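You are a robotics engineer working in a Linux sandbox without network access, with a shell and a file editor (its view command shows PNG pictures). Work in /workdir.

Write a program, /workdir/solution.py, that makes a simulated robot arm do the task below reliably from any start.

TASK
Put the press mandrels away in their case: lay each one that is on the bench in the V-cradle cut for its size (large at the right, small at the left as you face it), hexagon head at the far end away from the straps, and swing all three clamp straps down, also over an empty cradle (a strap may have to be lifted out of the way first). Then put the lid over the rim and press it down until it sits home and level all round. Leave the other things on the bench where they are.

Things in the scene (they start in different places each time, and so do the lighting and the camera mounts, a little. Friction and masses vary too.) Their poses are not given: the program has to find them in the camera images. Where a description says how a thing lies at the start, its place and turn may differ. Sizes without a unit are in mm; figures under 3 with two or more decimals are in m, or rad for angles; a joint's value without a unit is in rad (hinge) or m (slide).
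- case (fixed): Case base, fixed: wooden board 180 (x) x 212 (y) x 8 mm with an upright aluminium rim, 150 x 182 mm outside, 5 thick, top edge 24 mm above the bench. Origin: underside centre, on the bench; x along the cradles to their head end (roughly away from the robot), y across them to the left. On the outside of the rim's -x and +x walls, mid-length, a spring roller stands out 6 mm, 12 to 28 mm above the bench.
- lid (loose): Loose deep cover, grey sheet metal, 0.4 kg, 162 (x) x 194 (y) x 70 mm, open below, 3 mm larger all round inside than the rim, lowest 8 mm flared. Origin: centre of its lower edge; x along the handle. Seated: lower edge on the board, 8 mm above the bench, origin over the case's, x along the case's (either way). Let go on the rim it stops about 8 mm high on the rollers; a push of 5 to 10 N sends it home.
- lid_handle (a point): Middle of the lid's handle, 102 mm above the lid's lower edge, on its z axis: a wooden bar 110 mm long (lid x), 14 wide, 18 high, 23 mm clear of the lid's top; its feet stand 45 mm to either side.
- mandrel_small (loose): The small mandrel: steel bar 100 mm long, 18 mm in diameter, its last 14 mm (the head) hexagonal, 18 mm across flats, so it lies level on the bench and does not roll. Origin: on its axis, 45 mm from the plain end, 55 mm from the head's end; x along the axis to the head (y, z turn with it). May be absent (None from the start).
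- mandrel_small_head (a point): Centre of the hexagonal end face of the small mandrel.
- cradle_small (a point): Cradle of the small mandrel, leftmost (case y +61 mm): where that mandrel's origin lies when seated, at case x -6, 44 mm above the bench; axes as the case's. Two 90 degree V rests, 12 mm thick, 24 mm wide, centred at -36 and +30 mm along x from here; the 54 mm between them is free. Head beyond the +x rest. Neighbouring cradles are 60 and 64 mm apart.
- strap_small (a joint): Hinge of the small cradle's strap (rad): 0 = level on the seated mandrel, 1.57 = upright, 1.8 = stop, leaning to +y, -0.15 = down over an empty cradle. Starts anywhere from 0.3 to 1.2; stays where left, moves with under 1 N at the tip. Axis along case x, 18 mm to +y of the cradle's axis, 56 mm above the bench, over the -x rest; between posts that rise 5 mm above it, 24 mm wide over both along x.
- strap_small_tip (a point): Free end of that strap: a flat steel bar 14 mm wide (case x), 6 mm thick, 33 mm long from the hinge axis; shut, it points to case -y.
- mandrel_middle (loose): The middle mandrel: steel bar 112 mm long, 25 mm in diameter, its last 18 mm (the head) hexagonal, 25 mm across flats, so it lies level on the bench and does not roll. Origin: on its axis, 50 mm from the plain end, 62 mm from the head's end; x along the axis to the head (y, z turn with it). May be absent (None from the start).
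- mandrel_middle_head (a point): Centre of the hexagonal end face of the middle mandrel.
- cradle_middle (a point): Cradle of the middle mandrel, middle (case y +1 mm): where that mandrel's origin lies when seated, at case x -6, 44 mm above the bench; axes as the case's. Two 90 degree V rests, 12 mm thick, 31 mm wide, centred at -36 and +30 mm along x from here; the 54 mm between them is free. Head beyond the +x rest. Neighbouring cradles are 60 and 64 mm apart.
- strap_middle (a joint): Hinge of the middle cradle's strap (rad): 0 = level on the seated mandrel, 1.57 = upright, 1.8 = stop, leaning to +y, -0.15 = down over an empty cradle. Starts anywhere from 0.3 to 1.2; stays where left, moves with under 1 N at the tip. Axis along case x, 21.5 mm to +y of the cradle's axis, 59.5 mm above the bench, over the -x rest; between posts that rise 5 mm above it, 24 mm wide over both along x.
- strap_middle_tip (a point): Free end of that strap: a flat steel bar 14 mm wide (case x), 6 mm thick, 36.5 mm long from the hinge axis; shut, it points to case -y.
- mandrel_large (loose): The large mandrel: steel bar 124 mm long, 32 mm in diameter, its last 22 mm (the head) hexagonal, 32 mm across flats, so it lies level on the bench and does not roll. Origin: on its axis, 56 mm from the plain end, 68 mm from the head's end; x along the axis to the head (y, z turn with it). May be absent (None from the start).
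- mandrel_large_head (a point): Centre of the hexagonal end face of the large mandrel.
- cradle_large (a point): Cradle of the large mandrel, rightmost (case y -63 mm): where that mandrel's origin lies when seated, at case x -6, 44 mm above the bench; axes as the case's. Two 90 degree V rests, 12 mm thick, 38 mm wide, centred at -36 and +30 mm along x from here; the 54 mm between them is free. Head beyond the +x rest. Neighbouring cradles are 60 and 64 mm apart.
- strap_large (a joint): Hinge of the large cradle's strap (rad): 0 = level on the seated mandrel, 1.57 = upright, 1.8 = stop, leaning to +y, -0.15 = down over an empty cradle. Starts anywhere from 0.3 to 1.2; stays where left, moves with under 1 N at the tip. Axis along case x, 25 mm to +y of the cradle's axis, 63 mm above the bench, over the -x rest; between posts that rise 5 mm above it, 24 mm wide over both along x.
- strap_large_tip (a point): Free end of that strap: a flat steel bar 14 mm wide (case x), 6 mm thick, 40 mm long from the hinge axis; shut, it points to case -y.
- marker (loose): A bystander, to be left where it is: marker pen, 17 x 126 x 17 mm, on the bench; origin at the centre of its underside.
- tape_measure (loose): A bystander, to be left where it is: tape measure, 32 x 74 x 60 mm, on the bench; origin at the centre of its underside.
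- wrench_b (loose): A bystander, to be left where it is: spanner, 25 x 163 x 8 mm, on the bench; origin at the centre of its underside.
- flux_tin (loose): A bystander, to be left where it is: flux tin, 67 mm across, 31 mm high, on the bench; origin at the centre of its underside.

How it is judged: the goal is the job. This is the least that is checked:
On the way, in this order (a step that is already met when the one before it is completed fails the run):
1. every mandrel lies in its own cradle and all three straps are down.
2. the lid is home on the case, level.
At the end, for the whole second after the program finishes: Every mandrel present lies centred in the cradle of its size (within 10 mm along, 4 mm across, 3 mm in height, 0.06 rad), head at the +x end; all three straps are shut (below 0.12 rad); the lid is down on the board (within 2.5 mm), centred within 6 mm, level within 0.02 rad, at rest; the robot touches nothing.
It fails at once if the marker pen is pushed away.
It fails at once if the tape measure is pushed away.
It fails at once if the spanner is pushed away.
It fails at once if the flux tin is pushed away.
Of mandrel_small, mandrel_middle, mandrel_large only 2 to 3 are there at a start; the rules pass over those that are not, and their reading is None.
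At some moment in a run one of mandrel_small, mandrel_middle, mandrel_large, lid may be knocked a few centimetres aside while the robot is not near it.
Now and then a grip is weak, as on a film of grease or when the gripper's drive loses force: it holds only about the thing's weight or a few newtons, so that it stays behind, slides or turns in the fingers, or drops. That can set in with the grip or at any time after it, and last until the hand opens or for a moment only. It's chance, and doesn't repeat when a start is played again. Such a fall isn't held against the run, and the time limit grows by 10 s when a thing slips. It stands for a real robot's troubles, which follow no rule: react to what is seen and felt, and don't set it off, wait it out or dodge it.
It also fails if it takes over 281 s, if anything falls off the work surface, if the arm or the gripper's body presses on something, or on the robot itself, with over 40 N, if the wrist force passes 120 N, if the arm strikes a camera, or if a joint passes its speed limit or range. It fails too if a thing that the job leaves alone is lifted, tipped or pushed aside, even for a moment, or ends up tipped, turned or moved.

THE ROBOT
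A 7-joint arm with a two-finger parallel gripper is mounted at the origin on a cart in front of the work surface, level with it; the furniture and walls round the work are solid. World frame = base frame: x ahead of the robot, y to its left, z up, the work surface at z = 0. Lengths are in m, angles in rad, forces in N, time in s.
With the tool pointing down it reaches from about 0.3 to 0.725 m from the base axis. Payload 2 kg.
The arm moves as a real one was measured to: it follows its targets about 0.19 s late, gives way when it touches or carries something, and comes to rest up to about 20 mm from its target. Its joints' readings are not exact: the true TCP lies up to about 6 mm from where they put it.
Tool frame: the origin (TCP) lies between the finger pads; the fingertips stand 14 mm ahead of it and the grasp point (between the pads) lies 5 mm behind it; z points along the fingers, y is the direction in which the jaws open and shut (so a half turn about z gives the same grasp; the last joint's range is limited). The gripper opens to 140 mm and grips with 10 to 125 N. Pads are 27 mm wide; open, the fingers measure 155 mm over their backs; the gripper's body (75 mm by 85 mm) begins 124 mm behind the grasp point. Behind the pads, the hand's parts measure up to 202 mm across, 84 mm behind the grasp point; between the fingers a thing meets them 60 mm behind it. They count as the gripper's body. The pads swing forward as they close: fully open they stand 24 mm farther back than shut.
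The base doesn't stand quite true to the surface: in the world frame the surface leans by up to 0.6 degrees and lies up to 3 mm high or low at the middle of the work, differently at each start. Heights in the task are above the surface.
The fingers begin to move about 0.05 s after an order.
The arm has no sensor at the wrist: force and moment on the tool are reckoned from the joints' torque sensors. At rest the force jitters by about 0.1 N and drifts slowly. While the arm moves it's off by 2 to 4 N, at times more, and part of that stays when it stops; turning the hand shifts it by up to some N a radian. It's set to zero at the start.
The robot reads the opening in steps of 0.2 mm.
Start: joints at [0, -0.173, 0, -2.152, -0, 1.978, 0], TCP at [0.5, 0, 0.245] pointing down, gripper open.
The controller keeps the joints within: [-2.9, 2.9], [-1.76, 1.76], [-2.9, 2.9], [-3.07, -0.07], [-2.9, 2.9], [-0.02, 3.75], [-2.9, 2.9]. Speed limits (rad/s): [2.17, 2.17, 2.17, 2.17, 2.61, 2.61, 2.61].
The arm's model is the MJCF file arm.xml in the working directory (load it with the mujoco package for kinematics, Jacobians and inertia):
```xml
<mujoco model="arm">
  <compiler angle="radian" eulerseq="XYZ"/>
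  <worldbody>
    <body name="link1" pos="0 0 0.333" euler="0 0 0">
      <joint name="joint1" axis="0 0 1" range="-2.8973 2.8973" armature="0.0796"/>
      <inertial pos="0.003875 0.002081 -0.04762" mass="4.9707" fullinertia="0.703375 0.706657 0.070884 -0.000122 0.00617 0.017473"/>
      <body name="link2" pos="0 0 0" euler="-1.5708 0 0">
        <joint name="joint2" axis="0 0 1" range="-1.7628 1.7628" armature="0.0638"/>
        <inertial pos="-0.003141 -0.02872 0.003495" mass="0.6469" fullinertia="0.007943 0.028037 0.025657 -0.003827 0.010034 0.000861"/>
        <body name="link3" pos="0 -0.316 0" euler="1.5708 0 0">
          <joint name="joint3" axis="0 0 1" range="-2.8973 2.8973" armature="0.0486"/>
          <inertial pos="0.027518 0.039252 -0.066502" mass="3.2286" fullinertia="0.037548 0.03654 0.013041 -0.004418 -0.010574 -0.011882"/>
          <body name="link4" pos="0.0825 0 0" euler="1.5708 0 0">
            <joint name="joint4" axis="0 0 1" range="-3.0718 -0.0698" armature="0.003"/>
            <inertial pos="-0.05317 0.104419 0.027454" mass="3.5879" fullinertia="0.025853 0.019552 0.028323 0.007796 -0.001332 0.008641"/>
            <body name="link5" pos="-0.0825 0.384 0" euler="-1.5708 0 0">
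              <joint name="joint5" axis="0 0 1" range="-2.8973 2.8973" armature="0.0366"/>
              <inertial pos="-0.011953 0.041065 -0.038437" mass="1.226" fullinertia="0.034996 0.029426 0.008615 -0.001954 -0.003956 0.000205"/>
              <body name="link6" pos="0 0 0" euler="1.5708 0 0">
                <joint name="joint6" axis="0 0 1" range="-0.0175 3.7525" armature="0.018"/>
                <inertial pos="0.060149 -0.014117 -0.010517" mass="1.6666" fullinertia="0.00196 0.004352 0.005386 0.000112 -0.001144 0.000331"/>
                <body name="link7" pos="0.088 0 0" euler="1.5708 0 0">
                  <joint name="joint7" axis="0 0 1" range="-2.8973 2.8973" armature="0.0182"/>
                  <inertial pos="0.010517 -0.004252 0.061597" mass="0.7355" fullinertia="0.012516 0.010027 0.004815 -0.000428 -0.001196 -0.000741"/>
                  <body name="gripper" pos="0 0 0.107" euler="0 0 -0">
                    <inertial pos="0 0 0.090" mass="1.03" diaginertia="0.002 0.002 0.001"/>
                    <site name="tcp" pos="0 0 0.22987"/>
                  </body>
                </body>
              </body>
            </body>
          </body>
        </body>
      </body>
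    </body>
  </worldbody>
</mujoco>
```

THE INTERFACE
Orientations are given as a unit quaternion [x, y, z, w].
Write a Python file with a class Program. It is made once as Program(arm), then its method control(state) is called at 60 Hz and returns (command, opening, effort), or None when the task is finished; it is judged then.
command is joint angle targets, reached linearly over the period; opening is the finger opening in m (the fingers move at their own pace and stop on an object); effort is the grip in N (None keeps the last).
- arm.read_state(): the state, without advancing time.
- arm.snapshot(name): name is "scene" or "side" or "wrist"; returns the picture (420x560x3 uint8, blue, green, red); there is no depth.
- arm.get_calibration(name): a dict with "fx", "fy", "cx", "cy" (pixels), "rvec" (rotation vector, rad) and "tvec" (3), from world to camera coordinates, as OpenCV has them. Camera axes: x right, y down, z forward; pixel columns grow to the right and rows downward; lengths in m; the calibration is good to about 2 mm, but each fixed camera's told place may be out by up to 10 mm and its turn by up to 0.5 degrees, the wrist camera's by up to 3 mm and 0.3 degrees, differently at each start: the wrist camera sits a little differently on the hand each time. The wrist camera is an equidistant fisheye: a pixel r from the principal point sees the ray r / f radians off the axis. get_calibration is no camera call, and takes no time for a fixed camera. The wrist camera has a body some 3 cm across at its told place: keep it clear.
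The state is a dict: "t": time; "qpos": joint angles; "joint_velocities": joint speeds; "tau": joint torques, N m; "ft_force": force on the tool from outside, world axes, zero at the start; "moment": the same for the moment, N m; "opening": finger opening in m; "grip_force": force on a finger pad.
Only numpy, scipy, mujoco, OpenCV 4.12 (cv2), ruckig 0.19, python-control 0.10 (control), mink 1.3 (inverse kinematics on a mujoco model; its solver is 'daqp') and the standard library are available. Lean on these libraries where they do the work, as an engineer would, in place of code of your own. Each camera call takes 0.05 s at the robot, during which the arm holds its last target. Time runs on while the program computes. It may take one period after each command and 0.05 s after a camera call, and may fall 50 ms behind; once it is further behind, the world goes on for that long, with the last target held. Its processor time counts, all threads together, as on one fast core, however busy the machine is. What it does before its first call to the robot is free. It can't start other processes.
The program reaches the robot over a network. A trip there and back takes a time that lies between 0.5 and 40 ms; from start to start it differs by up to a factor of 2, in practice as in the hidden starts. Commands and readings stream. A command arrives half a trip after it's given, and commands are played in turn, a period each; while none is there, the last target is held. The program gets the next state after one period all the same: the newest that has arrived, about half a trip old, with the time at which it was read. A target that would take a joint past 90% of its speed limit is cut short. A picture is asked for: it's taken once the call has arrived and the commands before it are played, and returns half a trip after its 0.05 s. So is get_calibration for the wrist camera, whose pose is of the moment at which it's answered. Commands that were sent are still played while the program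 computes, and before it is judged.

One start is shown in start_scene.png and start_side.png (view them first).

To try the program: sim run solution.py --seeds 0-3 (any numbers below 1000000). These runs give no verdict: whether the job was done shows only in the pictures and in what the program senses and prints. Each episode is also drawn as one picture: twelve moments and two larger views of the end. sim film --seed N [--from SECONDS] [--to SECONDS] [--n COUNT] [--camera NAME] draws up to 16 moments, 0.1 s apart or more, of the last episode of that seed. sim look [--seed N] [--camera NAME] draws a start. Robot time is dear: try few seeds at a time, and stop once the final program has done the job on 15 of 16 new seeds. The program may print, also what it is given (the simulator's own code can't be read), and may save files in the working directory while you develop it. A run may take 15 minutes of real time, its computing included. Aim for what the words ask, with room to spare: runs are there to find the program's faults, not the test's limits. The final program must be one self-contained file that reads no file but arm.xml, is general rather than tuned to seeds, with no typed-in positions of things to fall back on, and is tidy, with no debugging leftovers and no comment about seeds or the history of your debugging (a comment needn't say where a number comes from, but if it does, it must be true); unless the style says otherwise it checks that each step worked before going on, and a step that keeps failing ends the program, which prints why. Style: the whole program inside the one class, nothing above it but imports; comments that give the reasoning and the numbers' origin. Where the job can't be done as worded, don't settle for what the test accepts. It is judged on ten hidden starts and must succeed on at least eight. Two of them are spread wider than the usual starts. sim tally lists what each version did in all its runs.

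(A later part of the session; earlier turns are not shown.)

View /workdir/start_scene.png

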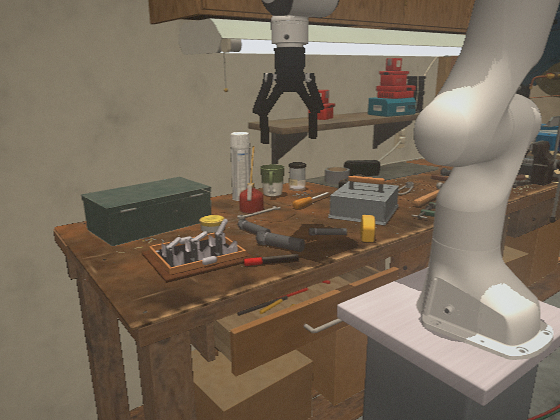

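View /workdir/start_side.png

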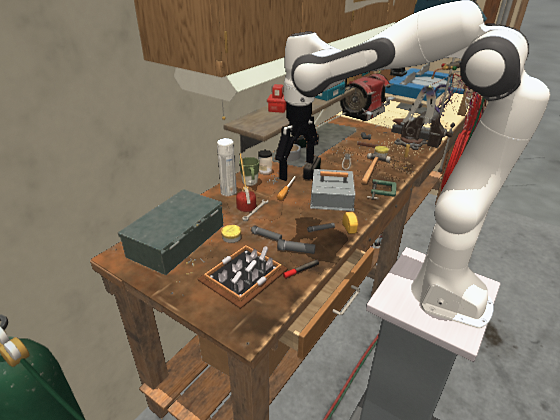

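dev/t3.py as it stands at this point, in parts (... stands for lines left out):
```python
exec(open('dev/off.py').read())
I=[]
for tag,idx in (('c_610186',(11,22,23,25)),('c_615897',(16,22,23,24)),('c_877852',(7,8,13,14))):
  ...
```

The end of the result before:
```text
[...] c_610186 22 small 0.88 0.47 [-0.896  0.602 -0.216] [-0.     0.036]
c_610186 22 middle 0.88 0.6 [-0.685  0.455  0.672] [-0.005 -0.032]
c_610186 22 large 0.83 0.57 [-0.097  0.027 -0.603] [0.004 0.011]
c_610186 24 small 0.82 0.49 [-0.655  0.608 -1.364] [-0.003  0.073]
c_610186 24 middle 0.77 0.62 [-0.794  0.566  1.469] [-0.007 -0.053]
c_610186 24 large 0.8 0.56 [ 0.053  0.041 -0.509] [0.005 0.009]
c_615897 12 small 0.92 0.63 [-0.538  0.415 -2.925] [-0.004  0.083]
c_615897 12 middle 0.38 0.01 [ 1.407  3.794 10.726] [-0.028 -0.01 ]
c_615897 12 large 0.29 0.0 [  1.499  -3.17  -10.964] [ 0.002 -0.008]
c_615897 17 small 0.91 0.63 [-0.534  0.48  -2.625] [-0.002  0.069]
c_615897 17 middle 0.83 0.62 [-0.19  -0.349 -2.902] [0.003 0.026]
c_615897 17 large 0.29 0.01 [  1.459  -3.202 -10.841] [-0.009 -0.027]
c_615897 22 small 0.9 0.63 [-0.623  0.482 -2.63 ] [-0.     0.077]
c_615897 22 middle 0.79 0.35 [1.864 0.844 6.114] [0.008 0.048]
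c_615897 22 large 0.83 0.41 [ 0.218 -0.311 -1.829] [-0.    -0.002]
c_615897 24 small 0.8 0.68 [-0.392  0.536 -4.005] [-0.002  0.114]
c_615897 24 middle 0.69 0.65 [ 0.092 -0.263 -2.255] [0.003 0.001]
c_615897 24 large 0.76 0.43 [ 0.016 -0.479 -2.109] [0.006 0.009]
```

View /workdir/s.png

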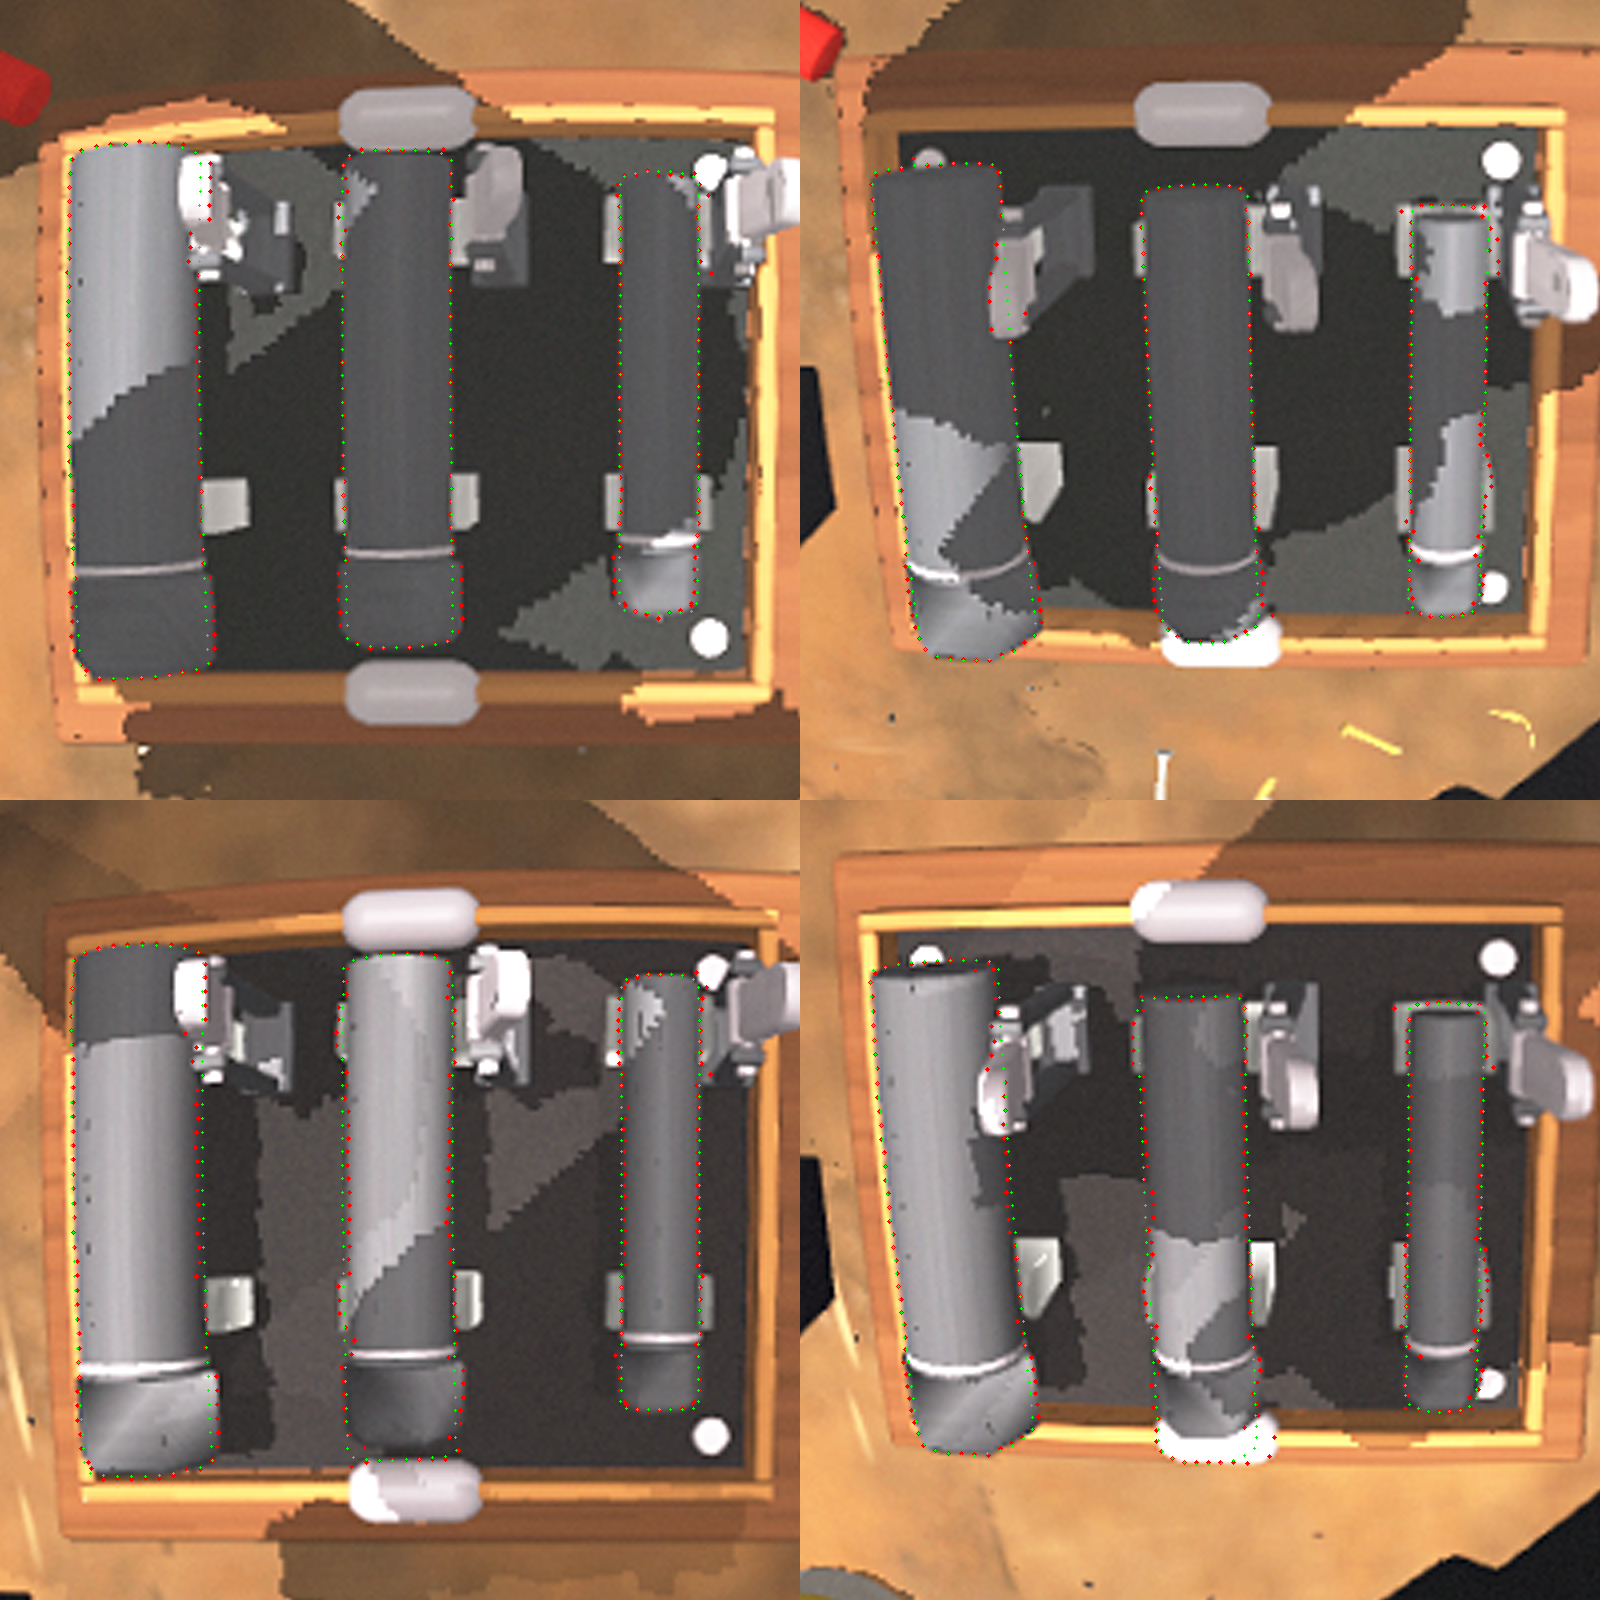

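```bash
cd /workdir; cp solution.py dev/v1.py; python - <<'EOF'
s=open('solution.py').read()
def between(a,b,new):
    global s
    i=s.index(a); j=s.index(b,i) if b else len(s); s=s[:i]+new+s[j:]
s=s.replace("from scipy.spatial.transform import Rotation\n","from scipy.spatial import KDTree\n")
s=s.replace("""        self.overview = []
        self.job""","""        self.overview, self.clutter, self.snags = [], None, []
        self.grip_width = 0.0
        self.job""")
s=s.replace('''    YAW_RANGE = 2.80''','''    GRIP = 70.0                         # at which the opening reads about 5 mm under the true width
    YAW_RANGE = 2.80''')

between("    def look_at(","    def make_view(",'''    def look_from(self, pose, yaw, offsets, z=TRAVEL_Z):
        """Pictures with the camera at each of `offsets` from a thing, in axes turned by `yaw`."""
        self.opening, views = self.WIDE, []
        turn = self.frame(rotvec=(0, 0, yaw))
        for dx, dy in offsets:
            x, y, _ = pose[:3, 3] + self.apply(turn, (dx - self.mount[0, 3], dy + self.mount[1, 3], 0))
            # Stay within easy reach and short of the tall things at the back of the bench.
            x = np.clip(x, 0.34, 0.64)
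            bearing, limit = np.arctan2(y, x), self.YAW_RANGE - 0.1
            hand = np.array([x, y, z, bearing + np.clip(self.wrap(yaw - bearing), -limit, limit), 0, 0])
            yield from self.travel(self.above(hand, z))
            views.append((yield from self.look()))
        return views

''')

between("    def read_strap(","    def around(",'''    def read_strap(self, views, name):
        """The angle at which the greatest length of the strap's outline shows: the strap is
        brighter than the lining, the posts and the mandrels, and greyer than wood."""
        length = self.hinge(name)[1]
        corners = np.r_[self.box((-0.007, 0.007), (0.003, 0.005 - length), (-0.003, 0.003)),
                        self.box((-0.003, 0.003), [-length], (-0.003, 0.003))]
        angles = np.arange(-0.15, 1.81, 0.075)
        scores = np.zeros(len(angles))
        for (i, angle), view in product(enumerate(angles), views):
            points, pixels, _, maps, seen = self.profiles(
                view, self.strap_frame(name, angle), lambda eye: self.silhouette(corners, eye, 48), (-1.7, 1.7))
            inner, outer = maps[:, 0], maps[:, 1]
            free = seen.all(axis=1) & (points[:, 1] < -0.007)
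            edge = np.where(outer[:, 0] > self.WOOD, 1, np.tanh(3 * (inner[:, 1] - outer[:, 1])))
            bright = (inner[:, 0] < self.GREY) & (inner[:, 3] > 0.6 * self.rest_brightness(view))
            spacing = np.linalg.norm(np.diff(pixels, axis=0), axis=1).mean()
            scores[i] += spacing * np.sum(np.where(bright, edge - 0.2, -1.5)[free])
        return angles[scores.argmax()]

    def rest_brightness(self, view):
        """Brightness of light metal in the shade, taken from the grey pixels of the case:
        a strap is about three times as bright as the lining's darker parts."""
        grid = self.box(np.linspace(-0.06, 0.06, 13), np.linspace(-0.075, 0.075, 16), [self.FLOOR_TOP])
        maps, _ = self.sample_points(view, self.case, grid[None])
        return min(3 * np.percentile(maps[0, :, 3], 20), 170)

    def ring_profile(self, views, name, pose, along):
        """How strongly a thin bright line circles a mandrel at the places `along` its axis."""
        radius, contrasts = self.MANDRELS[name].radius, []
        for view in views:
            eye = self.apply(np.linalg.inv(pose), self.camera(view)[:3, 3])
            around = np.arctan2(eye[2], eye[1]) + np.linspace(-0.6, 0.6, 7)
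            rim = np.c_[np.zeros(7), radius * np.cos(around), radius * np.sin(around)]
            before, on, after = (self.sample_points(view, pose, rim + (along + step)[:, None, None] * (1, 0, 0))
                                 for step in (-0.003, 0, 0.003))
            ridge = on[0][..., 1] - np.maximum(before[0][..., 1], after[0][..., 1])
            contrasts.append(np.median(ridge * (before[1] & after[1] & (on[0][..., 0] < self.WOOD)), axis=1))
        return np.array(contrasts)

    def ring_place(self, name):
        """Each mandrel has a bright ring, which the pictures put 3 mm short of the head."""
        m = self.MANDRELS[name]
        return m.length / 2 - m.head - 0.003

    def ring_contrast(self, views, name, pose):
        along = self.ring_place(name) + np.arange(-0.003, 0.0031, 0.0005)
        return self.ring_profile(views, name, pose, along).max(axis=1).mean()

    def fit_mandrel(self, views, name, guess, sigma, reaches=(10, 5, 3)):
        """Fits a mandrel and turns it head first. The quality is 0 if it shows no ring."""
        pose, quality = self.fit(views, guess, self.mandrel_outline(name), sigma, reaches, grey_on_grey=True)
        ends = [pose, pose @ self.frame(rotvec=(0, 0, np.pi))]
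        rings = [self.ring_contrast(views, name, end) for end in ends]
        return ends[np.argmax(rings)], quality * (max(rings) > 0.1)

    def find_mandrels(self, views, area):
        """The mandrels that lie on the wood in an area. Each bar goes to the size that fits best."""
        fits, found = [], {}
        for name, m in self.MANDRELS.items():
            grid = self.plan_grid(area, m.radius)
            plan = self.plan_view(views, grid, self.greyness)
            for score, x, y, yaw in self.best_rectangles(plan, grid, (m.length / 2, m.radius), 0.008,
                                                         np.arange(0, np.pi, np.pi / 24), 4):
                if score > 0.4:
                    guess = self.on_bench(x, y, m.radius, yaw)
                    fits.append((name, *self.fit_mandrel(views, name, guess, (0.02, 0.02, 0.003, 1e-6, 0.03, 0.2))))
        for name, pose, quality in sorted(fits, key=lambda fit: -fit[2]):
            taken = any(np.linalg.norm(pose[:2, 3] - other[:2, 3]) < 0.018 for other in found.values())
            if quality > 0.62 and name not in found and not taken:
                found[name] = pose
        return found

    def side_support(self, views, name, guesses):
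        """For many guesses (x, y, z, yaw, pitch) at once: how well both long sides show as edges."""
        m = self.MANDRELS[name]
        centre, yaw, pitch = guesses[:, :3], guesses[:, 3], guesses[:, 4]
        axis = np.c_[np.cos(yaw) * np.cos(pitch), np.sin(yaw) * np.cos(pitch), -np.sin(pitch)]
        line = centre[:, None] + axis[:, None] * np.linspace(-0.36, 0.36, 10)[:, None] * m.length
        steps = np.outer((-1, 1), (m.radius - 0.0017, m.radius + 0.0017)).ravel()
        support = 0.0
        for view in views:
            across = np.cross(axis, centre - self.camera(view)[:3, 3])
            across /= np.linalg.norm(across, axis=1, keepdims=True)
            points = line[:, None] + (across[:, None] * steps[:, None])[:, :, None]
            maps, seen = self.sample_points(view, np.eye(4), points.reshape(len(guesses), -1, 3))
            maps, seen = maps.reshape(-1, 2, 2, 10, 5), seen.reshape(-1, 2, 2, 10)
            inner, outer = maps[:, :, 0], maps[:, :, 1]
            edge = np.where(outer[..., 0] > self.WOOD, 1, np.tanh(4 * np.abs(inner[..., 1] - outer[..., 1])))
            # Unlike the clutter in the case, a mandrel is grey and even from end to end.
            uneven = np.minimum(np.abs(np.diff(inner[..., 1], axis=2)), 0.3).mean(axis=2)
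            sides = np.mean(np.where(inner[..., 0] < self.GREY, edge, -0.5) * seen.all(axis=2), axis=2) - 1.5 * uneven
            support = support + (sides.min(axis=1) + sides.mean(axis=1)) / 2
        return support / len(views)

    def find_fallen(self, views, name, near):
        """A mandrel lying anyhow, as on the rests of the case, where colour does not set it off.

        Scattered guesses climb to where both sides show in all the views. The ring then gives
        the place along the axis, and the full outline decides.
        """
        random = np.random.default_rng(0)
        middle = np.r_[near[:2, 3], self.bench_z(*near[:2, 3]) + 0.045, 0, 0]
        guesses = middle + random.uniform(-1, 1, (60000, 5)) * (0.12, 0.12, 0.035, np.pi / 2, 0.45)
        for other in self.seated:
            local = self.apply(np.linalg.inv(self.seat(other)), guesses[:, :3])
            parallel = np.abs(self.wrap(guesses[:, 3] - self.yaw_of(self.case), np.pi)) < 0.2
            guesses = guesses[~(parallel & (np.abs(local[:, 1]) < 0.012) & (np.abs(local[:, 0]) < 0.06))]
        scores = np.concatenate([self.side_support(views, name, part) for part in np.array_split(guesses, 20)])
        best = guesses[np.argsort(-scores)[:150]]
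        for scale in np.geomspace(1, 0.2, 10):
            tries = best[:, None] + random.normal(size=(150, 24, 5)) * scale * (0.004, 0.004, 0.012, 0.05, 0.2)
            tries[:, 0] = best
            scores = self.side_support(views, name, tries.reshape(-1, 5)).reshape(150, 24)
            best, scores = tries[np.arange(150), scores.argmax(axis=1)], scores.max(axis=1)

        fits, along = [], np.arange(-0.075, 0.075, 0.0005)
        for _ in range(5):
            guess = best[scores.argmax()]
            scores[np.linalg.norm((best - guess) / (0.015, 0.015, 0.015, 0.15, 0.2), axis=1) < 1] = -np.inf
            line = self.frame(guess[:3], (0, 0, guess[3])) @ self.frame(rotvec=(0, guess[4], 0))
            rings = cv2.dilate(self.ring_profile(views, name, line, along), np.ones((1, 5), np.uint8))
            ring = line @ self.frame((along[rings.mean(axis=0).argmax()], 0, 0))
            for turn in (0, np.pi):
                start = ring @ self.frame(rotvec=(0, 0, turn)) @ self.frame((-self.ring_place(name), 0, 0))
                fits.append(self.fit_mandrel(views, name, start, (0.005, 0.005, 0.008, 1e-6, 0.1, 0.05), (4, 3)))
        fits = [fit for fit in fits if all(np.linalg.norm(fit[0][:3, 3] - self.seat(other)[:3, 3]) > 0.015
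                                           for other in self.seated)]
        pose, quality = max(fits, key=lambda fit: fit[1], default=(None, 0))
        return pose if quality > 0.55 else None

    def find_lid(self, views, area):
        """The lid, flat on the bench or seated; failing that, propped up on something."""
        for heights, tilts in (([0.0], [(0, 0)]), ([0.035, 0.065], [(0, 0), (0.3, 0), (-0.3, 0), (0, 0.3), (0, -0.3)])):
            fits = []
            for height in heights:
                grid = self.plan_grid(area, height + self.LID_TOP)
                plan = self.plan_view(views, grid, self.greyness)
                candidates = self.best_rectangles(plan, grid, self.LID_HALF, 0.02, np.arange(0, np.pi, np.pi / 24), 2)
                for (_, x, y, yaw), turn, tilt in product(candidates, (0, np.pi / 2), tilts):
                    top = self.on_bench(x, y, height + self.LID_TOP, yaw + turn) @ self.frame(rotvec=(*tilt, 0))
                    lean = 0.2 if height else 0.03
                    pose, quality = self.fit(views, top @ self.frame((0, 0, -self.LID_TOP)), self.lid_outline,
                                             (0.03, 0.03, 0.02, lean, lean, 0.2), (24, 12, 6, 3))
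                    fits.append((pose, quality * self.handle_shows(views, pose)))
            pose, quality = max(fits, key=lambda fit: fit[1])
            if quality > 0.6:
                break
        return pose if quality > 0.45 else None

    def handle_shows(self, views, pose):
        """The share of the handle's centre line that is wooden, as it should be."""
        line = self.box(np.linspace(-0.045, 0.045, 15), [0], [self.HANDLE_Z])[None]
        samples = [self.sample_points(view, pose, line) for view in views]
        wooden = np.concatenate([maps[seen][:, 0] > self.WOOD for maps, seen in samples])
        return wooden.mean() if len(wooden) else 0.0

    def find_clutter(self, views, area):
        """Points on the tops of whatever is not bare wood in all the views, leaving out the
        mandrels and the case, whose shapes are known. Yellow things (tape measure, flux tin)
        and broad grey ones (the lid) are taken to be tall."""
        grid = self.plan_grid(area, 0.0)
        yellow = self.plan_view(views, grid, lambda m: (m[..., 0] > 0.9) & (m[..., 4] > -0.24)) > 0.9
        red = self.plan_view(views, grid, lambda m: m[..., 4] < -0.8) > 0.4
        grey = self.plan_view(views, grid, lambda m: m[..., 0] < 0.33) > 0.9
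        known = np.all(np.abs(self.apply(np.linalg.inv(self.case), grid)[..., :2]) < (0.095, 0.11), axis=2)
        for name, pose in self.mandrels.items():
            m, local = self.MANDRELS[name], np.abs(self.apply(np.linalg.inv(pose), grid))
            known |= (local[..., 0] < m.length / 2 + 0.012) & (local[..., 1] < m.radius + 0.007)

        def wider_than(mask, cells):
            return cv2.morphologyEx(np.uint8(mask & ~known), cv2.MORPH_OPEN, np.ones((cells, cells), np.uint8))

        height = np.max([0.017 * wider_than(grey | red, 3), 0.06 * wider_than(yellow, 3),
                         self.LID_TOP * wider_than(grey, 17)], axis=0)
        return (grid + height[..., None] * (0, 0, 1))[height > 0]

    def known_obstacles(self, held_name):
        """Points on the tops of the case's parts and of the other mandrels."""
        def span(low, high):
            return np.linspace(low, high, int((high - low) / 0.004) + 2)

        x, y = np.add(self.RIM_INSIDE, 0.003)
        local = [self.box(span(-x, x), (-y, y), [self.RIM_TOP]), self.box((-x, x), span(-y, y), [self.RIM_TOP]),
                 self.box((-0.081, -0.07, 0.07, 0.081), span(-0.016, 0.016), [0.028])]
        points = [np.reshape(self.snags, (-1, 3))]
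        for name, m in self.MANDRELS.items():
            axis, length = self.hinge(name)
            across = m.cradle_y + span(-m.rest_width / 2, m.rest_width / 2)
            local += [self.box(rest + span(-0.006, 0.006), across, [self.SEAT_Z]) for rest in self.REST_X]
            local.append(axis + self.box(span(-0.012, 0.012), (-0.005, 0.005), [0.005]))
            points.append(self.apply(self.strap_frame(name, self.straps[name]),
                                     self.box((-0.007, 0.007), span(-length, 0), [0.003])))
            if name != held_name and name in self.mandrels:
                back = self.box(span(-m.length / 2, m.length / 2), (-m.radius, 0, m.radius), [0.7 * m.radius])
                points.append(self.apply(self.mandrels[name], back))
        return np.vstack(points + [self.apply(self.case, np.vstack(local))])

''')

between("        self.lid = self.find_lid(self.overview","    # ================================================================== straps",'''        self.lid = self.find_lid(self.overview, self.BENCH)
        self.mandrels = self.find_mandrels(self.overview, self.BENCH)
        self.clutter = self.find_clutter(self.overview, self.BENCH)
        self.say(f"mandrels on the bench: {', '.join(self.mandrels)}")

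    def inspect_case(self):
        """Reads the straps and the cradles. The two viewpoints differ along the cradles, which
        shows the straps in profile, and across them, which gives the mandrels' heights."""
        views = yield from self.look_from(self.case, self.yaw_of(self.case), ((0.0, 0.07), (-0.115, -0.025)))
        self.straps = {name: self.read_strap(views, name) for name in self.MANDRELS}
        for name in self.mandrels:
            pose, quality = self.fit_mandrel(views, name, self.seat(name),
                                             (0.01, 0.002, 0.0015, 1e-6, 0.015, 0.02), (6, 3))
            if quality > 0.55 and self.lies_home(name, pose):
                self.seated.add(name)
                self.mandrels[name] = pose
            else:
                self.seated.discard(name)

    def lies_home(self, name, pose):
        """Off by a few mm across or in height it would slide into the V; along, it would stay."""
        off = np.linalg.inv(self.seat(name)) @ pose
        return np.all(np.abs(off[:3, 3]) < (0.007, 0.003, 0.004)) and off[0, 0] > np.cos(0.06)

    def near_case(self, pose, margin):
        local = self.apply(np.linalg.inv(self.case), pose[:3, 3])
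        return np.all(np.abs(local[:2]) < np.add(self.RIM_INSIDE, margin))

''')

between("    def open_straps(","    def press_strap(",'''    def open_straps(self, names):
        for attempt in range(5):
            # From the left, so that no strap already leans towards the fingers.
            low = [name for name in self.MANDRELS if name in names and self.straps[name] < self.STRAP_CLEAR]
            if not low:
                return
            if attempt == 4:
                raise RuntimeError(f"the strap of the {low[0]} cradle will not stay up")
            for name in low:
                yield from self.lift_strap(name)
            yield from self.inspect_case()

''')
s=s.replace("    STRAP_OPEN = 1.68                   # between upright and the stop\n","    STRAP_OPEN = 1.68                   # between upright and the stop\n    STRAP_CLEAR = 1.48                  # from here up the tip is 2 mm or more off a mandrel's way down\n")
s=s.replace("if felt[name] > 0.15]","if felt[name] > 0.13 or self.straps[name] > 0.4]")

between("    # ================================================================== mandrels",None,'''    # ================================================================== carrying

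    def grip(self, width):
        """Closes on a thing; says whether it is there and the fingers press as hard as told."""
        yield from self.fingers(0.0, self.GRIP, 0.08)
        self.grip_width = self.state["opening"]
        return -0.009 < self.grip_width - width < 0.004 and self.state["grip_force"] > self.GRIP / 2

    def lost(self):
        return self.state["opening"] < self.grip_width - 0.005

    def lift(self, weight, z):
        """Rises out of contact with `weight` in hand; returns True if the thing was lost."""
        self.load, until = weight, self.lost if weight else None
        lost = yield from self.move(self.hand + (0, 0, 0.015, 0, 0, 0), 0.1, 0.005, until)
        self.touching = False
        return lost or (yield from self.move(self.above(self.hand, max(z, self.hand[2])), 0.18, until=until))

    def release(self, opening, z):
        """Lets go slowly, with the pressure taken off so that the arm does not spring."""
        self.load = 0.0
        yield from self.ease_off(0.0)
        yield from self.fingers(opening, speed=0.05)
        yield from self.lift(0.0, z)

    def note_drop(self, what, held, z):
        """Rises with the empty hand; returns where the thing was when it left the fingers."""
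        self.say(f"the {what} slipped out of the fingers")
        pose = self.tool() @ held
        yield from self.lift(0.0, z)
        return pose

    # ================================================================== mandrels

    def locate_mandrel(self, name):
        """A close look just before the grasp, since things get knocked about and dropped. If
        the mandrel is not near its last place, tries the whole bench, then the case."""
        for attempt in range(5):
            last = self.mandrels[name]
            in_case = self.near_case(last, 0.06)
            yaw = self.yaw_of(self.case if in_case else last)
            views = yield from self.look_from(last, yaw, ((-0.03, 0.07), (-0.06, -0.01)))
            found = self.find_mandrels(views, self.around(last, 0.17))
            self.mandrels.update({other: found[other] for other in found
                                  if other in self.mandrels and other not in self.seated})
            pose = found.get(name)
            if pose is None or self.near_case(pose, 0.06):
                views += yield from self.look_from(last, yaw, ((0.03, -0.05),))
                fallen = self.find_fallen(views, name, last)
                pose = pose if fallen is None else fallen
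            if pose is not None:
                self.mandrels[name] = pose
                if np.linalg.norm(pose[:2, 3] - last[:2, 3]) < 0.08:
                    return views
            else:
                yield from self.survey()
                elsewhere = self.case @ self.frame((0, 0.04 * (-1) ** attempt, self.SEAT_Z))
                self.mandrels[name] = self.find_mandrels(self.overview, self.BENCH).get(name, elsewhere)
        raise RuntimeError(f"the {name} mandrel is nowhere to be seen")

    def plan_grasp(self, name, views):
        """The frame to grasp in and the opening: at the centre of mass and square to the bar if
        there is room; else narrower, leaning sideways or further along, as little as will do."""
        m, pose = self.MANDRELS[name], self.mandrels[name]
        pitch = np.clip(-np.arcsin(pose[2, 0]), -0.5, 0.5)
        square = self.frame(pose[:3, 3], (0, 0, self.yaw_of(pose))) @ self.frame(rotvec=(0, pitch, 0))
        points = np.vstack([self.find_clutter(views, self.around(pose, 0.09)), self.known_obstacles(name)])
        options = []
        for shift, roll, slack in product((0, -0.004, 0.004, -0.01, 0.01, -0.018, 0.018, -0.028, 0.028),
                                          (0, -0.08, 0.08, -0.15, 0.15), (0.018, 0.012, 0.007)):
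            grasp = square @ self.frame(rotvec=(roll, 0, 0))
            grasp[:3, 3] = self.apply(pose, (shift, 0, 0))
            x, y, z = self.apply(np.linalg.inv(grasp), points).T
            half = m.radius + slack / 2
            # The pads, and the linkage that bulges out 66 mm above the fingertips.
            pads = np.max([np.abs(x) - self.PAD_HALF, np.abs(y) - half - self.FINGER, -m.radius - z], axis=0)
            links = np.max([np.abs(x) - 0.019, np.abs(y) - half - 0.031, 0.066 - m.radius - z], axis=0)
            room = min(pads.min(), 0.006) + min(links.min(), 0.004) / 2
            cost = -room + 0.07 * abs(shift) + 0.008 * abs(roll) - 0.2 * slack + self.overreach(self.hand_at(grasp))
            options.append((cost, grasp, 2 * half))
        _, grasp, opening = min(options, key=lambda option: option[0])
        if not self.can_turn_to(self.hand_at(grasp)):
            grasp = grasp @ self.frame(rotvec=(0, 0, np.pi))
        return grasp, opening

    def pick_mandrel(self, name, views):
        """Returns the mandrel's pose in the hand, or None if the grasp did not come off."""
        m, pose = self.MANDRELS[name], self.mandrels[name]
        grasp, opening = self.plan_grasp(name, views)

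        def hand(depth):
            return self.hand_at(grasp, (0, 0, self.tip_reach(opening) - depth))

        self.opening = opening
        yield from self.travel(self.above(hand(-0.07), self.TRAVEL_Z))
        yield from self.move(self.above(hand(-0.07), hand(-0.07)[2]), 0.15, blend=0.01)
        yield from self.move(hand(-m.radius - 0.006), 0.12)
        yield from self.settle()
        # On the bench the fingertips go down until they touch, for the deepest hold there is.
        low = pose[2, 3] - self.bench_z(*pose[:2, 3]) < m.radius + 0.005
        if (yield from self.feel(hand(m.radius + (0.012 if low else -0.001)), 4.5, 0.025)):
            yield from self.ease_off(0.0015)
        yield from self.wait(0.15)
        tool = self.tool()
        if self.tip_reach(opening) - self.apply(np.linalg.inv(tool), pose[:3, 3])[2] < 0.001:
            self.say(f"something stopped the fingers short of the {name} mandrel")
            tips = self.box([0], np.multiply((-1, 1), opening / 2 + self.FINGER), [self.TIP])
            self.snags += list(self.apply(tool, tips))
        elif (yield from self.grip(2 * m.radius)):
            held = np.linalg.inv(self.tool()) @ pose
            # The pads centre the bar and turn it into their plane.
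            along = np.array([held[0, 0], 0, held[2, 0]]) / np.hypot(held[0, 0], held[2, 0])
            return self.frame(held[:3, 3] * (1, 0, 1), (0, np.arctan2(-along[2], along[0]), 0))
        else:
            self.say(f"no firm hold on the {name} mandrel")
            yield from self.fingers(opening, speed=0.05)
        yield from self.lift(0.0, self.TRAVEL_Z)
        return None

    def check_hold(self, name, held):
        """The mandrel's pose in the hand after a look at it, or None if it has swung away."""
        view = yield from self.look()
        expected = self.fk(view.q) @ held
        pose, quality = self.fit([view], expected, self.mandrel_outline(name),
                                 (0.01, 0.001, 0.002, 1e-6, 0.05, 0.005), (8, 4, 3), grey_on_grey=True)
        if quality < 0.4:
            self.say(f"the {name} mandrel has turned in the fingers")
            return None
        # One view tells a slide along the bar well, but little about height and pitch.
        slide = (np.linalg.inv(expected) @ pose)[0, 3]
        return held @ self.frame((slide, 0, 0)) if abs(slide) > 0.003 else held

    def hand_for_cradle(self, name, held):
        """Where the hand seats a mandrel, or None if it cannot with this hold.

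        The pads have 30 mm to the -x rest and 24 mm to the +x rest from the task's origin of
        the mandrel, less their half width. The mandrel goes up to 3 mm off its seat to keep
        them 6 mm clear, and a little to the right, away from the hinge posts.
        """
        if held is None or abs(held[2, 0]) > 0.2:
            return None
        pads = self.MANDRELS[name].middle + np.linalg.inv(held)[0, 3]
        shift = np.clip(pads, -0.0105, 0.0035) - pads
        seat = self.seat(name) @ self.frame((shift, -0.0005, 0), (np.pi * (held[2, 2] > 0), 0, 0))
        hand = self.hand_pose(seat @ np.linalg.inv(held))
        return hand if abs(shift) < 0.0045 and self.can_turn_to(hand) else None

    def hand_for_bench(self, name):
        """The hand over the emptiest place in the middle of the bench, to lay a mandrel along y."""
        tree = KDTree(np.vstack([self.clutter, self.known_obstacles(name)])[:, :2])
        spots = self.box(np.arange(0.38, 0.55, 0.01), np.arange(-0.16, 0.17, 0.01), [0])[:, :2]
        room = np.min([tree.query(spots + (0, y))[0] for y in np.linspace(-0.06, 0.06, 7)], axis=0)
        x, y = spots[room.argmax()]
        return self.hand_at(self.on_bench(x, y, self.TIP, np.pi / 2))

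    def carry_mandrel(self, name, held):
        """Takes a gripped mandrel to its cradle or, if this hold will not do for that, lays it
        on the bench for a new grasp. Returns False if it is lost on the way."""
        m = self.MANDRELS[name]
        if (yield from self.lift(m.weight, self.TRAVEL_Z)):
            return False
        held = yield from self.check_hold(name, held)
        goal = self.hand_for_cradle(name, held) if self.straps[name] >= self.STRAP_CLEAR else None
        if goal is not None:
            if (yield from self.travel(self.above(goal, self.TRAVEL_Z), self.lost)):
                return False
            goal = self.hand_for_cradle(name, (yield from self.check_hold(name, held)))
        if goal is not None:
            self.mandrels[name], careful = self.seat(name), 0.014
        else:
            goal, careful = self.hand_for_bench(name), 0.06
            self.mandrels[name] = self.hand_matrix(goal) @ self.frame(rotvec=(np.pi, 0, 0))
            if (yield from self.travel(self.above(goal, self.TRAVEL_Z), self.lost)):
                return False
        if (yield from self.move(goal + (0, 0, careful, 0, 0, 0), 0.1, until=self.lost)):
            return False
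        yield from self.settle()
        yield from self.feel(goal - (0, 0, 0.025, 0, 0, 0), m.weight + 2.5, until=self.lost)
        if self.lost():
            return False
        yield from self.release(2 * m.radius + 0.014, self.TRAVEL_Z)
        return True

    def stow_mandrel(self, name):
        views = yield from self.locate_mandrel(name)
        from_case = self.near_case(self.mandrels[name], 0.06)
        held = yield from self.pick_mandrel(name, views)
        if held is not None and not (yield from self.carry_mandrel(name, held)):
            self.mandrels[name] = yield from self.note_drop(f"{name} mandrel", held, self.TRAVEL_Z)
        if from_case or self.near_case(self.mandrels[name], 0.1):
            yield from self.inspect_case()

    def stow_mandrels(self):
        tries = dict.fromkeys(self.MANDRELS, 0)
        while todo := [name for name in self.MANDRELS if name in self.mandrels and name not in self.seated]:
            # One that has fallen into the case is in the way of everything else. Otherwise
            # the far cradle comes first, so that nothing is carried over a seated mandrel.
            strays = [name for name in todo if self.near_case(self.mandrels[name], 0.03)]
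            name = min(strays, key=tries.get) if strays else todo[0]
            tries[name] += 1
            if tries[name] > 7:
                raise RuntimeError(f"the {name} mandrel will not go into its cradle")
            if not strays:
                yield from self.open_straps(todo)
            yield from self.stow_mandrel(name)
            if name in self.seated:
                self.say(f"the {name} mandrel is in its cradle")

    def fill_case(self):
        """Every mandrel in its cradle and all straps down, as seen in one and the same look."""
        for _ in range(3):
            yield from self.stow_mandrels()
            if len(self.mandrels) < len(self.MANDRELS):
                # A mandrel may really be absent, or it may have been missed: look once more.
                yield from self.survey()
                self.mandrels = self.find_mandrels(self.overview, self.BENCH) | self.mandrels
                yield from self.stow_mandrels()
            if len(self.mandrels) < 2:
                raise RuntimeError("fewer than two mandrels can be found")
            yield from self.shut_straps()
            if self.seated == set(self.mandrels):
                return
        raise RuntimeError("the mandrels do not stay in their cradles")

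    # ================================================================== lid

    def locate_lid(self):
        """A close look at the lid. Its x is taken the way that is nearer to the case's."""
        def forward(pose):
            backward = abs(self.wrap(self.yaw_of(pose) - self.yaw_of(self.case))) > np.pi / 2
            return pose @ self.frame(rotvec=(0, 0, np.pi * backward))

        for _ in range(4):
            if self.lid is None:
                yield from self.survey()
                self.lid = self.find_lid(self.overview, self.BENCH)
            if self.lid is not None:
                last = forward(self.lid)
                views = yield from self.look_from(last, self.yaw_of(last), ((-0.02, 0.07), (-0.05, -0.02)), 0.22)
                self.lid = self.find_lid(views, self.around(last, 0.25))
            if self.lid is not None and np.linalg.norm(self.lid[:2, 3] - last[:2, 3]) < 0.08:
                self.lid = forward(self.lid)
                return
        raise RuntimeError("the lid is nowhere to be seen with its handle up")

    def pick_lid(self):
        """Returns the lid's pose in the hand, or None if the grasp did not come off."""
        # The fingertips reach 13 mm below the bar and stay 10 mm off the lid's top.
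        grasp = self.hand_at(self.lid, (0, 0, self.HANDLE_Z - 0.008))
        grasp = self.above(grasp, grasp[2])
        start = self.hand_pose(self.hand_matrix(grasp) @ self.frame((0, 0, -0.045)))
        self.opening = 0.045
        yield from self.travel(self.above(start, max(start[2], 0.18)))
        yield from self.move(self.above(start, start[2]), 0.15)
        yield from self.settle(0.002)
        yield from self.feel(grasp, 8, 0.05)
        yield from self.wait(0.2)
        if (yield from self.grip(self.HANDLE_WIDTH)):
            held = np.linalg.inv(self.tool()) @ self.lid
            # The pads centre the bar and square it up, leaving it only its pitch.
            handle = self.apply(held, (0, 0, self.HANDLE_Z)) * (1, 0, 1)
            return (self.frame(handle, (0, np.arctan2(-held[2, 0], held[0, 0]), 0))
                    @ self.frame(rotvec=(np.pi, 0, 0)) @ self.frame((0, 0, -self.HANDLE_Z)))
        self.say("no firm hold on the lid")
        yield from self.fingers(0.045, speed=0.05)
        yield from self.lift(0.0, 0.2)
        return None

    def carry_lid(self, held, goal, push):
        """Lowers the gripped lid onto `goal` and pushes. Returns False if it is lost on the way."""
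        def hand(height):
            return self.hand_pose(goal @ self.frame((0, 0, height)) @ np.linalg.inv(held))

        # 95 mm up, the lid's edge passes some 25 mm over the hinge posts and the tape measure.
        # A lid that lay aslant on the case must first rise by as much again as it is tilted.
        clear = hand(0.095)[2] + 0.15 * np.hypot(*self.lid[:2, 2]) + 0.3 * max(self.lid[2, 3], 0)
        if ((yield from self.lift(self.LID_WEIGHT, clear))
                or (yield from self.travel(self.above(hand(0.095), clear), self.lost))):
            return False
        view = yield from self.look()
        pose, quality = self.fit([view], self.fk(view.q) @ held, self.lid_outline,
                                 (0.01, 0.002, 0.005, 0.01, 0.04, 0.01), (20, 8, 3))
        if quality > 0.4:
            held = np.linalg.inv(self.fk(view.q)) @ pose
        for height, speed in ((0.085, 0.1), (0.036, 0.08)):
            if (yield from self.move(self.above(hand(height), hand(height)[2]), speed, until=self.lost)):
                return False
        yield from self.settle()
        yield from self.feel(hand(-0.035), self.LID_WEIGHT + push, until=self.lost)
        yield from self.wait(0.2)
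        if self.lost():
            return False
        yield from self.release(0.045, 0.2)
        return True

    def move_lid(self, goal, push):
        held = yield from self.pick_lid()
        if held is not None:
            carried = yield from self.carry_lid(held, goal, push)
            self.lid = goal if carried else (yield from self.note_drop("lid", held, 0.22))

    def press_lid(self):
        """Pushes on the handle with the shut fingers, towards its higher end."""
        rise = (np.linalg.inv(self.case) @ self.lid)[2, 0]
        top = (np.clip(rise, -0.04, 0.04), 0, self.HANDLE_Z + 0.009 + self.TIP)
        hand = self.hand_at(self.frame(self.apply(self.lid, top), (0, 0, self.yaw_of(self.lid))))
        self.opening = 0.0
        yield from self.travel(self.above(hand, 0.18))
        yield from self.move(self.above(hand, hand[2] + 0.012), 0.1)
        yield from self.settle(0.002)
        yield from self.feel(self.hand - (0, 0, 0.06, 0, 0, 0), 22)
        yield from self.wait(0.2)
        yield from self.ease_off(0.002)
        yield from self.lift(0.0, 0.2)

    def close_case(self):
        parking, pressed = None, 0
        for _ in range(9):
            yield from self.locate_lid()
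            off = np.linalg.inv(self.case) @ self.lid
            height, tilt = off[2, 3] - self.BOARD_TOP, np.hypot(*off[:2, 2])
            over_rim = np.hypot(*off[:2, 3]) < 0.008 and abs(self.yaw_of(off)) < 0.07 and height < 0.016
            # Home means resting on the board; caught on one roller it is 4 mm high and 0.05 aslant.
            # After two firm pushes, a reading within the camera's own error is taken as home too.
            slack = 1.5 if pressed >= 2 else 1.0
            if over_rim and height < 0.002 * slack and tilt < 0.016 * slack:
                self.say(f"the lid is home: {1e3 * height:.1f} mm high, {tilt:.3f} rad aslant")
                return
            if over_rim and pressed < 3:
                pressed += 1
                yield from self.press_lid()
            elif self.near_case(self.lid, 0.06) and parking is not None:
                # It has come down on the contents: take it off and see that they are in order.
                pressed = 0
                yield from self.move_lid(parking, 2)
                if not self.near_case(self.lid, 0.12):
                    yield from self.inspect_case()
                    if self.seated != set(self.mandrels) or max(self.straps.values()) > 0.1:
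                        yield from self.fill_case()
            else:
                if parking is None:
                    parking = self.on_bench(*self.lid[:2, 3], 0, self.yaw_of(self.lid))
                # Twice the 10 N that the rollers may need.
                yield from self.move_lid(self.case @ self.frame((0, 0, self.BOARD_TOP)), 20)
        raise RuntimeError("the lid will not go home")

    def run(self):
        yield from self.learn_scene()
        yield from self.fill_case()
        yield from self.close_case()
''')
open('solution.py','w').write(s)
EOF
cat > dev/t5.py <<'EOF'
exec(open('dev/off.py').read())
for tag,sets in (('a_610186',[(3,7),(7,9),(13,15)]),('b_610186',[(7,9),(21,23),(25,27)]),('c_610186',[(12,14),(17,19),(22,24),(24,26)]),('c_615897',[(3,7),(7,9),(12,14),(22,24),(24,26)]),('c_877852',[(3,7),(7,9),(9,11),(11,13),(13,15)])):
    p,V,L=load(tag)
    for a,b in sets: print(tag,a,np.array([p.read_strap(V[a:b],n) for n in p.MANDRELS]),[round(float(p.rest_brightness(v))) for v in V[a:b]])
for tag in ('c_610186','c_615897'):
    p,V,L=load(tag); t=time.time(); p.mandrels=p.find_mandrels(V[:3],p.BENCH); print({n:m[:3,3] for n,m in p.mandrels.items()},time.time()-t); t=time.time(); l=p.find_lid(V[:3],p.BENCH); print(l[:3,3],time.time()-t)
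    c=p.find_clutter(V[:3],p.BENCH); print(len(c))
    for n in p.MANDRELS:
        t=time.time(); f=p.find_fallen(V[22:24],n,p.case); print(n,None if f is None else (np.linalg.inv(p.seat(n))@f)[:3,[3,0]].T.ravel(),time.time()-t)
EOF
OMP_NUM_THREADS=1 python dev/t5.py
```

```text
a_610186 3 [0.825 1.05  0.675] [162, 159, 160, 164]
a_610186 7 [1.275 1.575 1.575] [165, 162]
a_610186 13 [1.5   1.575 1.65 ] [164, 162]
b_610186 7 [1.8 1.8 1.8] [165, 162]
b_610186 21 [-0.075 -0.15  -0.15 ] [163, 161]
b_610186 25 [ 0.075 -0.15  -0.15 ] [164, 161]
c_610186 12 [1.8 1.8 1.8] [165, 162]
c_610186 17 [1.8 1.8 1.8] [166, 163]
c_610186 22 [1.8 1.8 1.8] [165, 166]
c_610186 24 [-0.075  0.    -0.075] [163, 164]
c_615897 3 [0.75 0.6  0.9 ] [170, 170, 169, 170]
c_615897 7 [1.8   1.8   1.725] [170, 170]
c_615897 12 [1.8   1.8   1.725] [170, 170]
c_615897 22 [1.8   1.8   1.725] [170, 170]
c_615897 24 [-0.075  0.    -0.075] [170, 170]
c_877852 3 [0.525 0.825 0.825] [170, 170, 159, 161]
c_877852 7 [1.8 1.8 1.8] [162, 170]
c_877852 9 [1.8 1.8 1.8] [161, 170]
c_877852 11 [1.8 1.8 1.8] [161, 170]
c_877852 13 [1.8 1.8 1.8] [159, 170]
{'small': array([ 0.544, -0.068,  0.009]), 'middle': array([0.468, 0.122, 0.012]), 'large': array([0.572, 0.026, 0.017])} 0.4201681613922119
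[ 0.486 -0.262  0.   ] 0.1605358123779297
11828
small None 0.6110153198242188
middle [-0.001  0.     0.001  0.999 -0.005 -0.036] 0.6161797046661377
large [ 0.005  0.053 -0.074  0.999  0.006  0.046] 0.6128084659576416
{'small': array([0.497, 0.113, 0.006]), 'middle': array([ 0.586, -0.09 ,  0.008]), 'large': array([ 0.501, -0.034,  0.012])} 0.42841053009033203
[ 0.49  -0.263 -0.005] 0.17470192909240723
11908
small [ 0.002  0.001 -0.012  0.837 -0.027  0.547] 0.6349139213562012
middle [ 0.01  -0.006 -0.04   0.717 -0.096 -0.691] 0.6373398303985596
large [ 0.    -0.001 -0.002  1.     0.005  0.01 ] 0.6626639366149902
```

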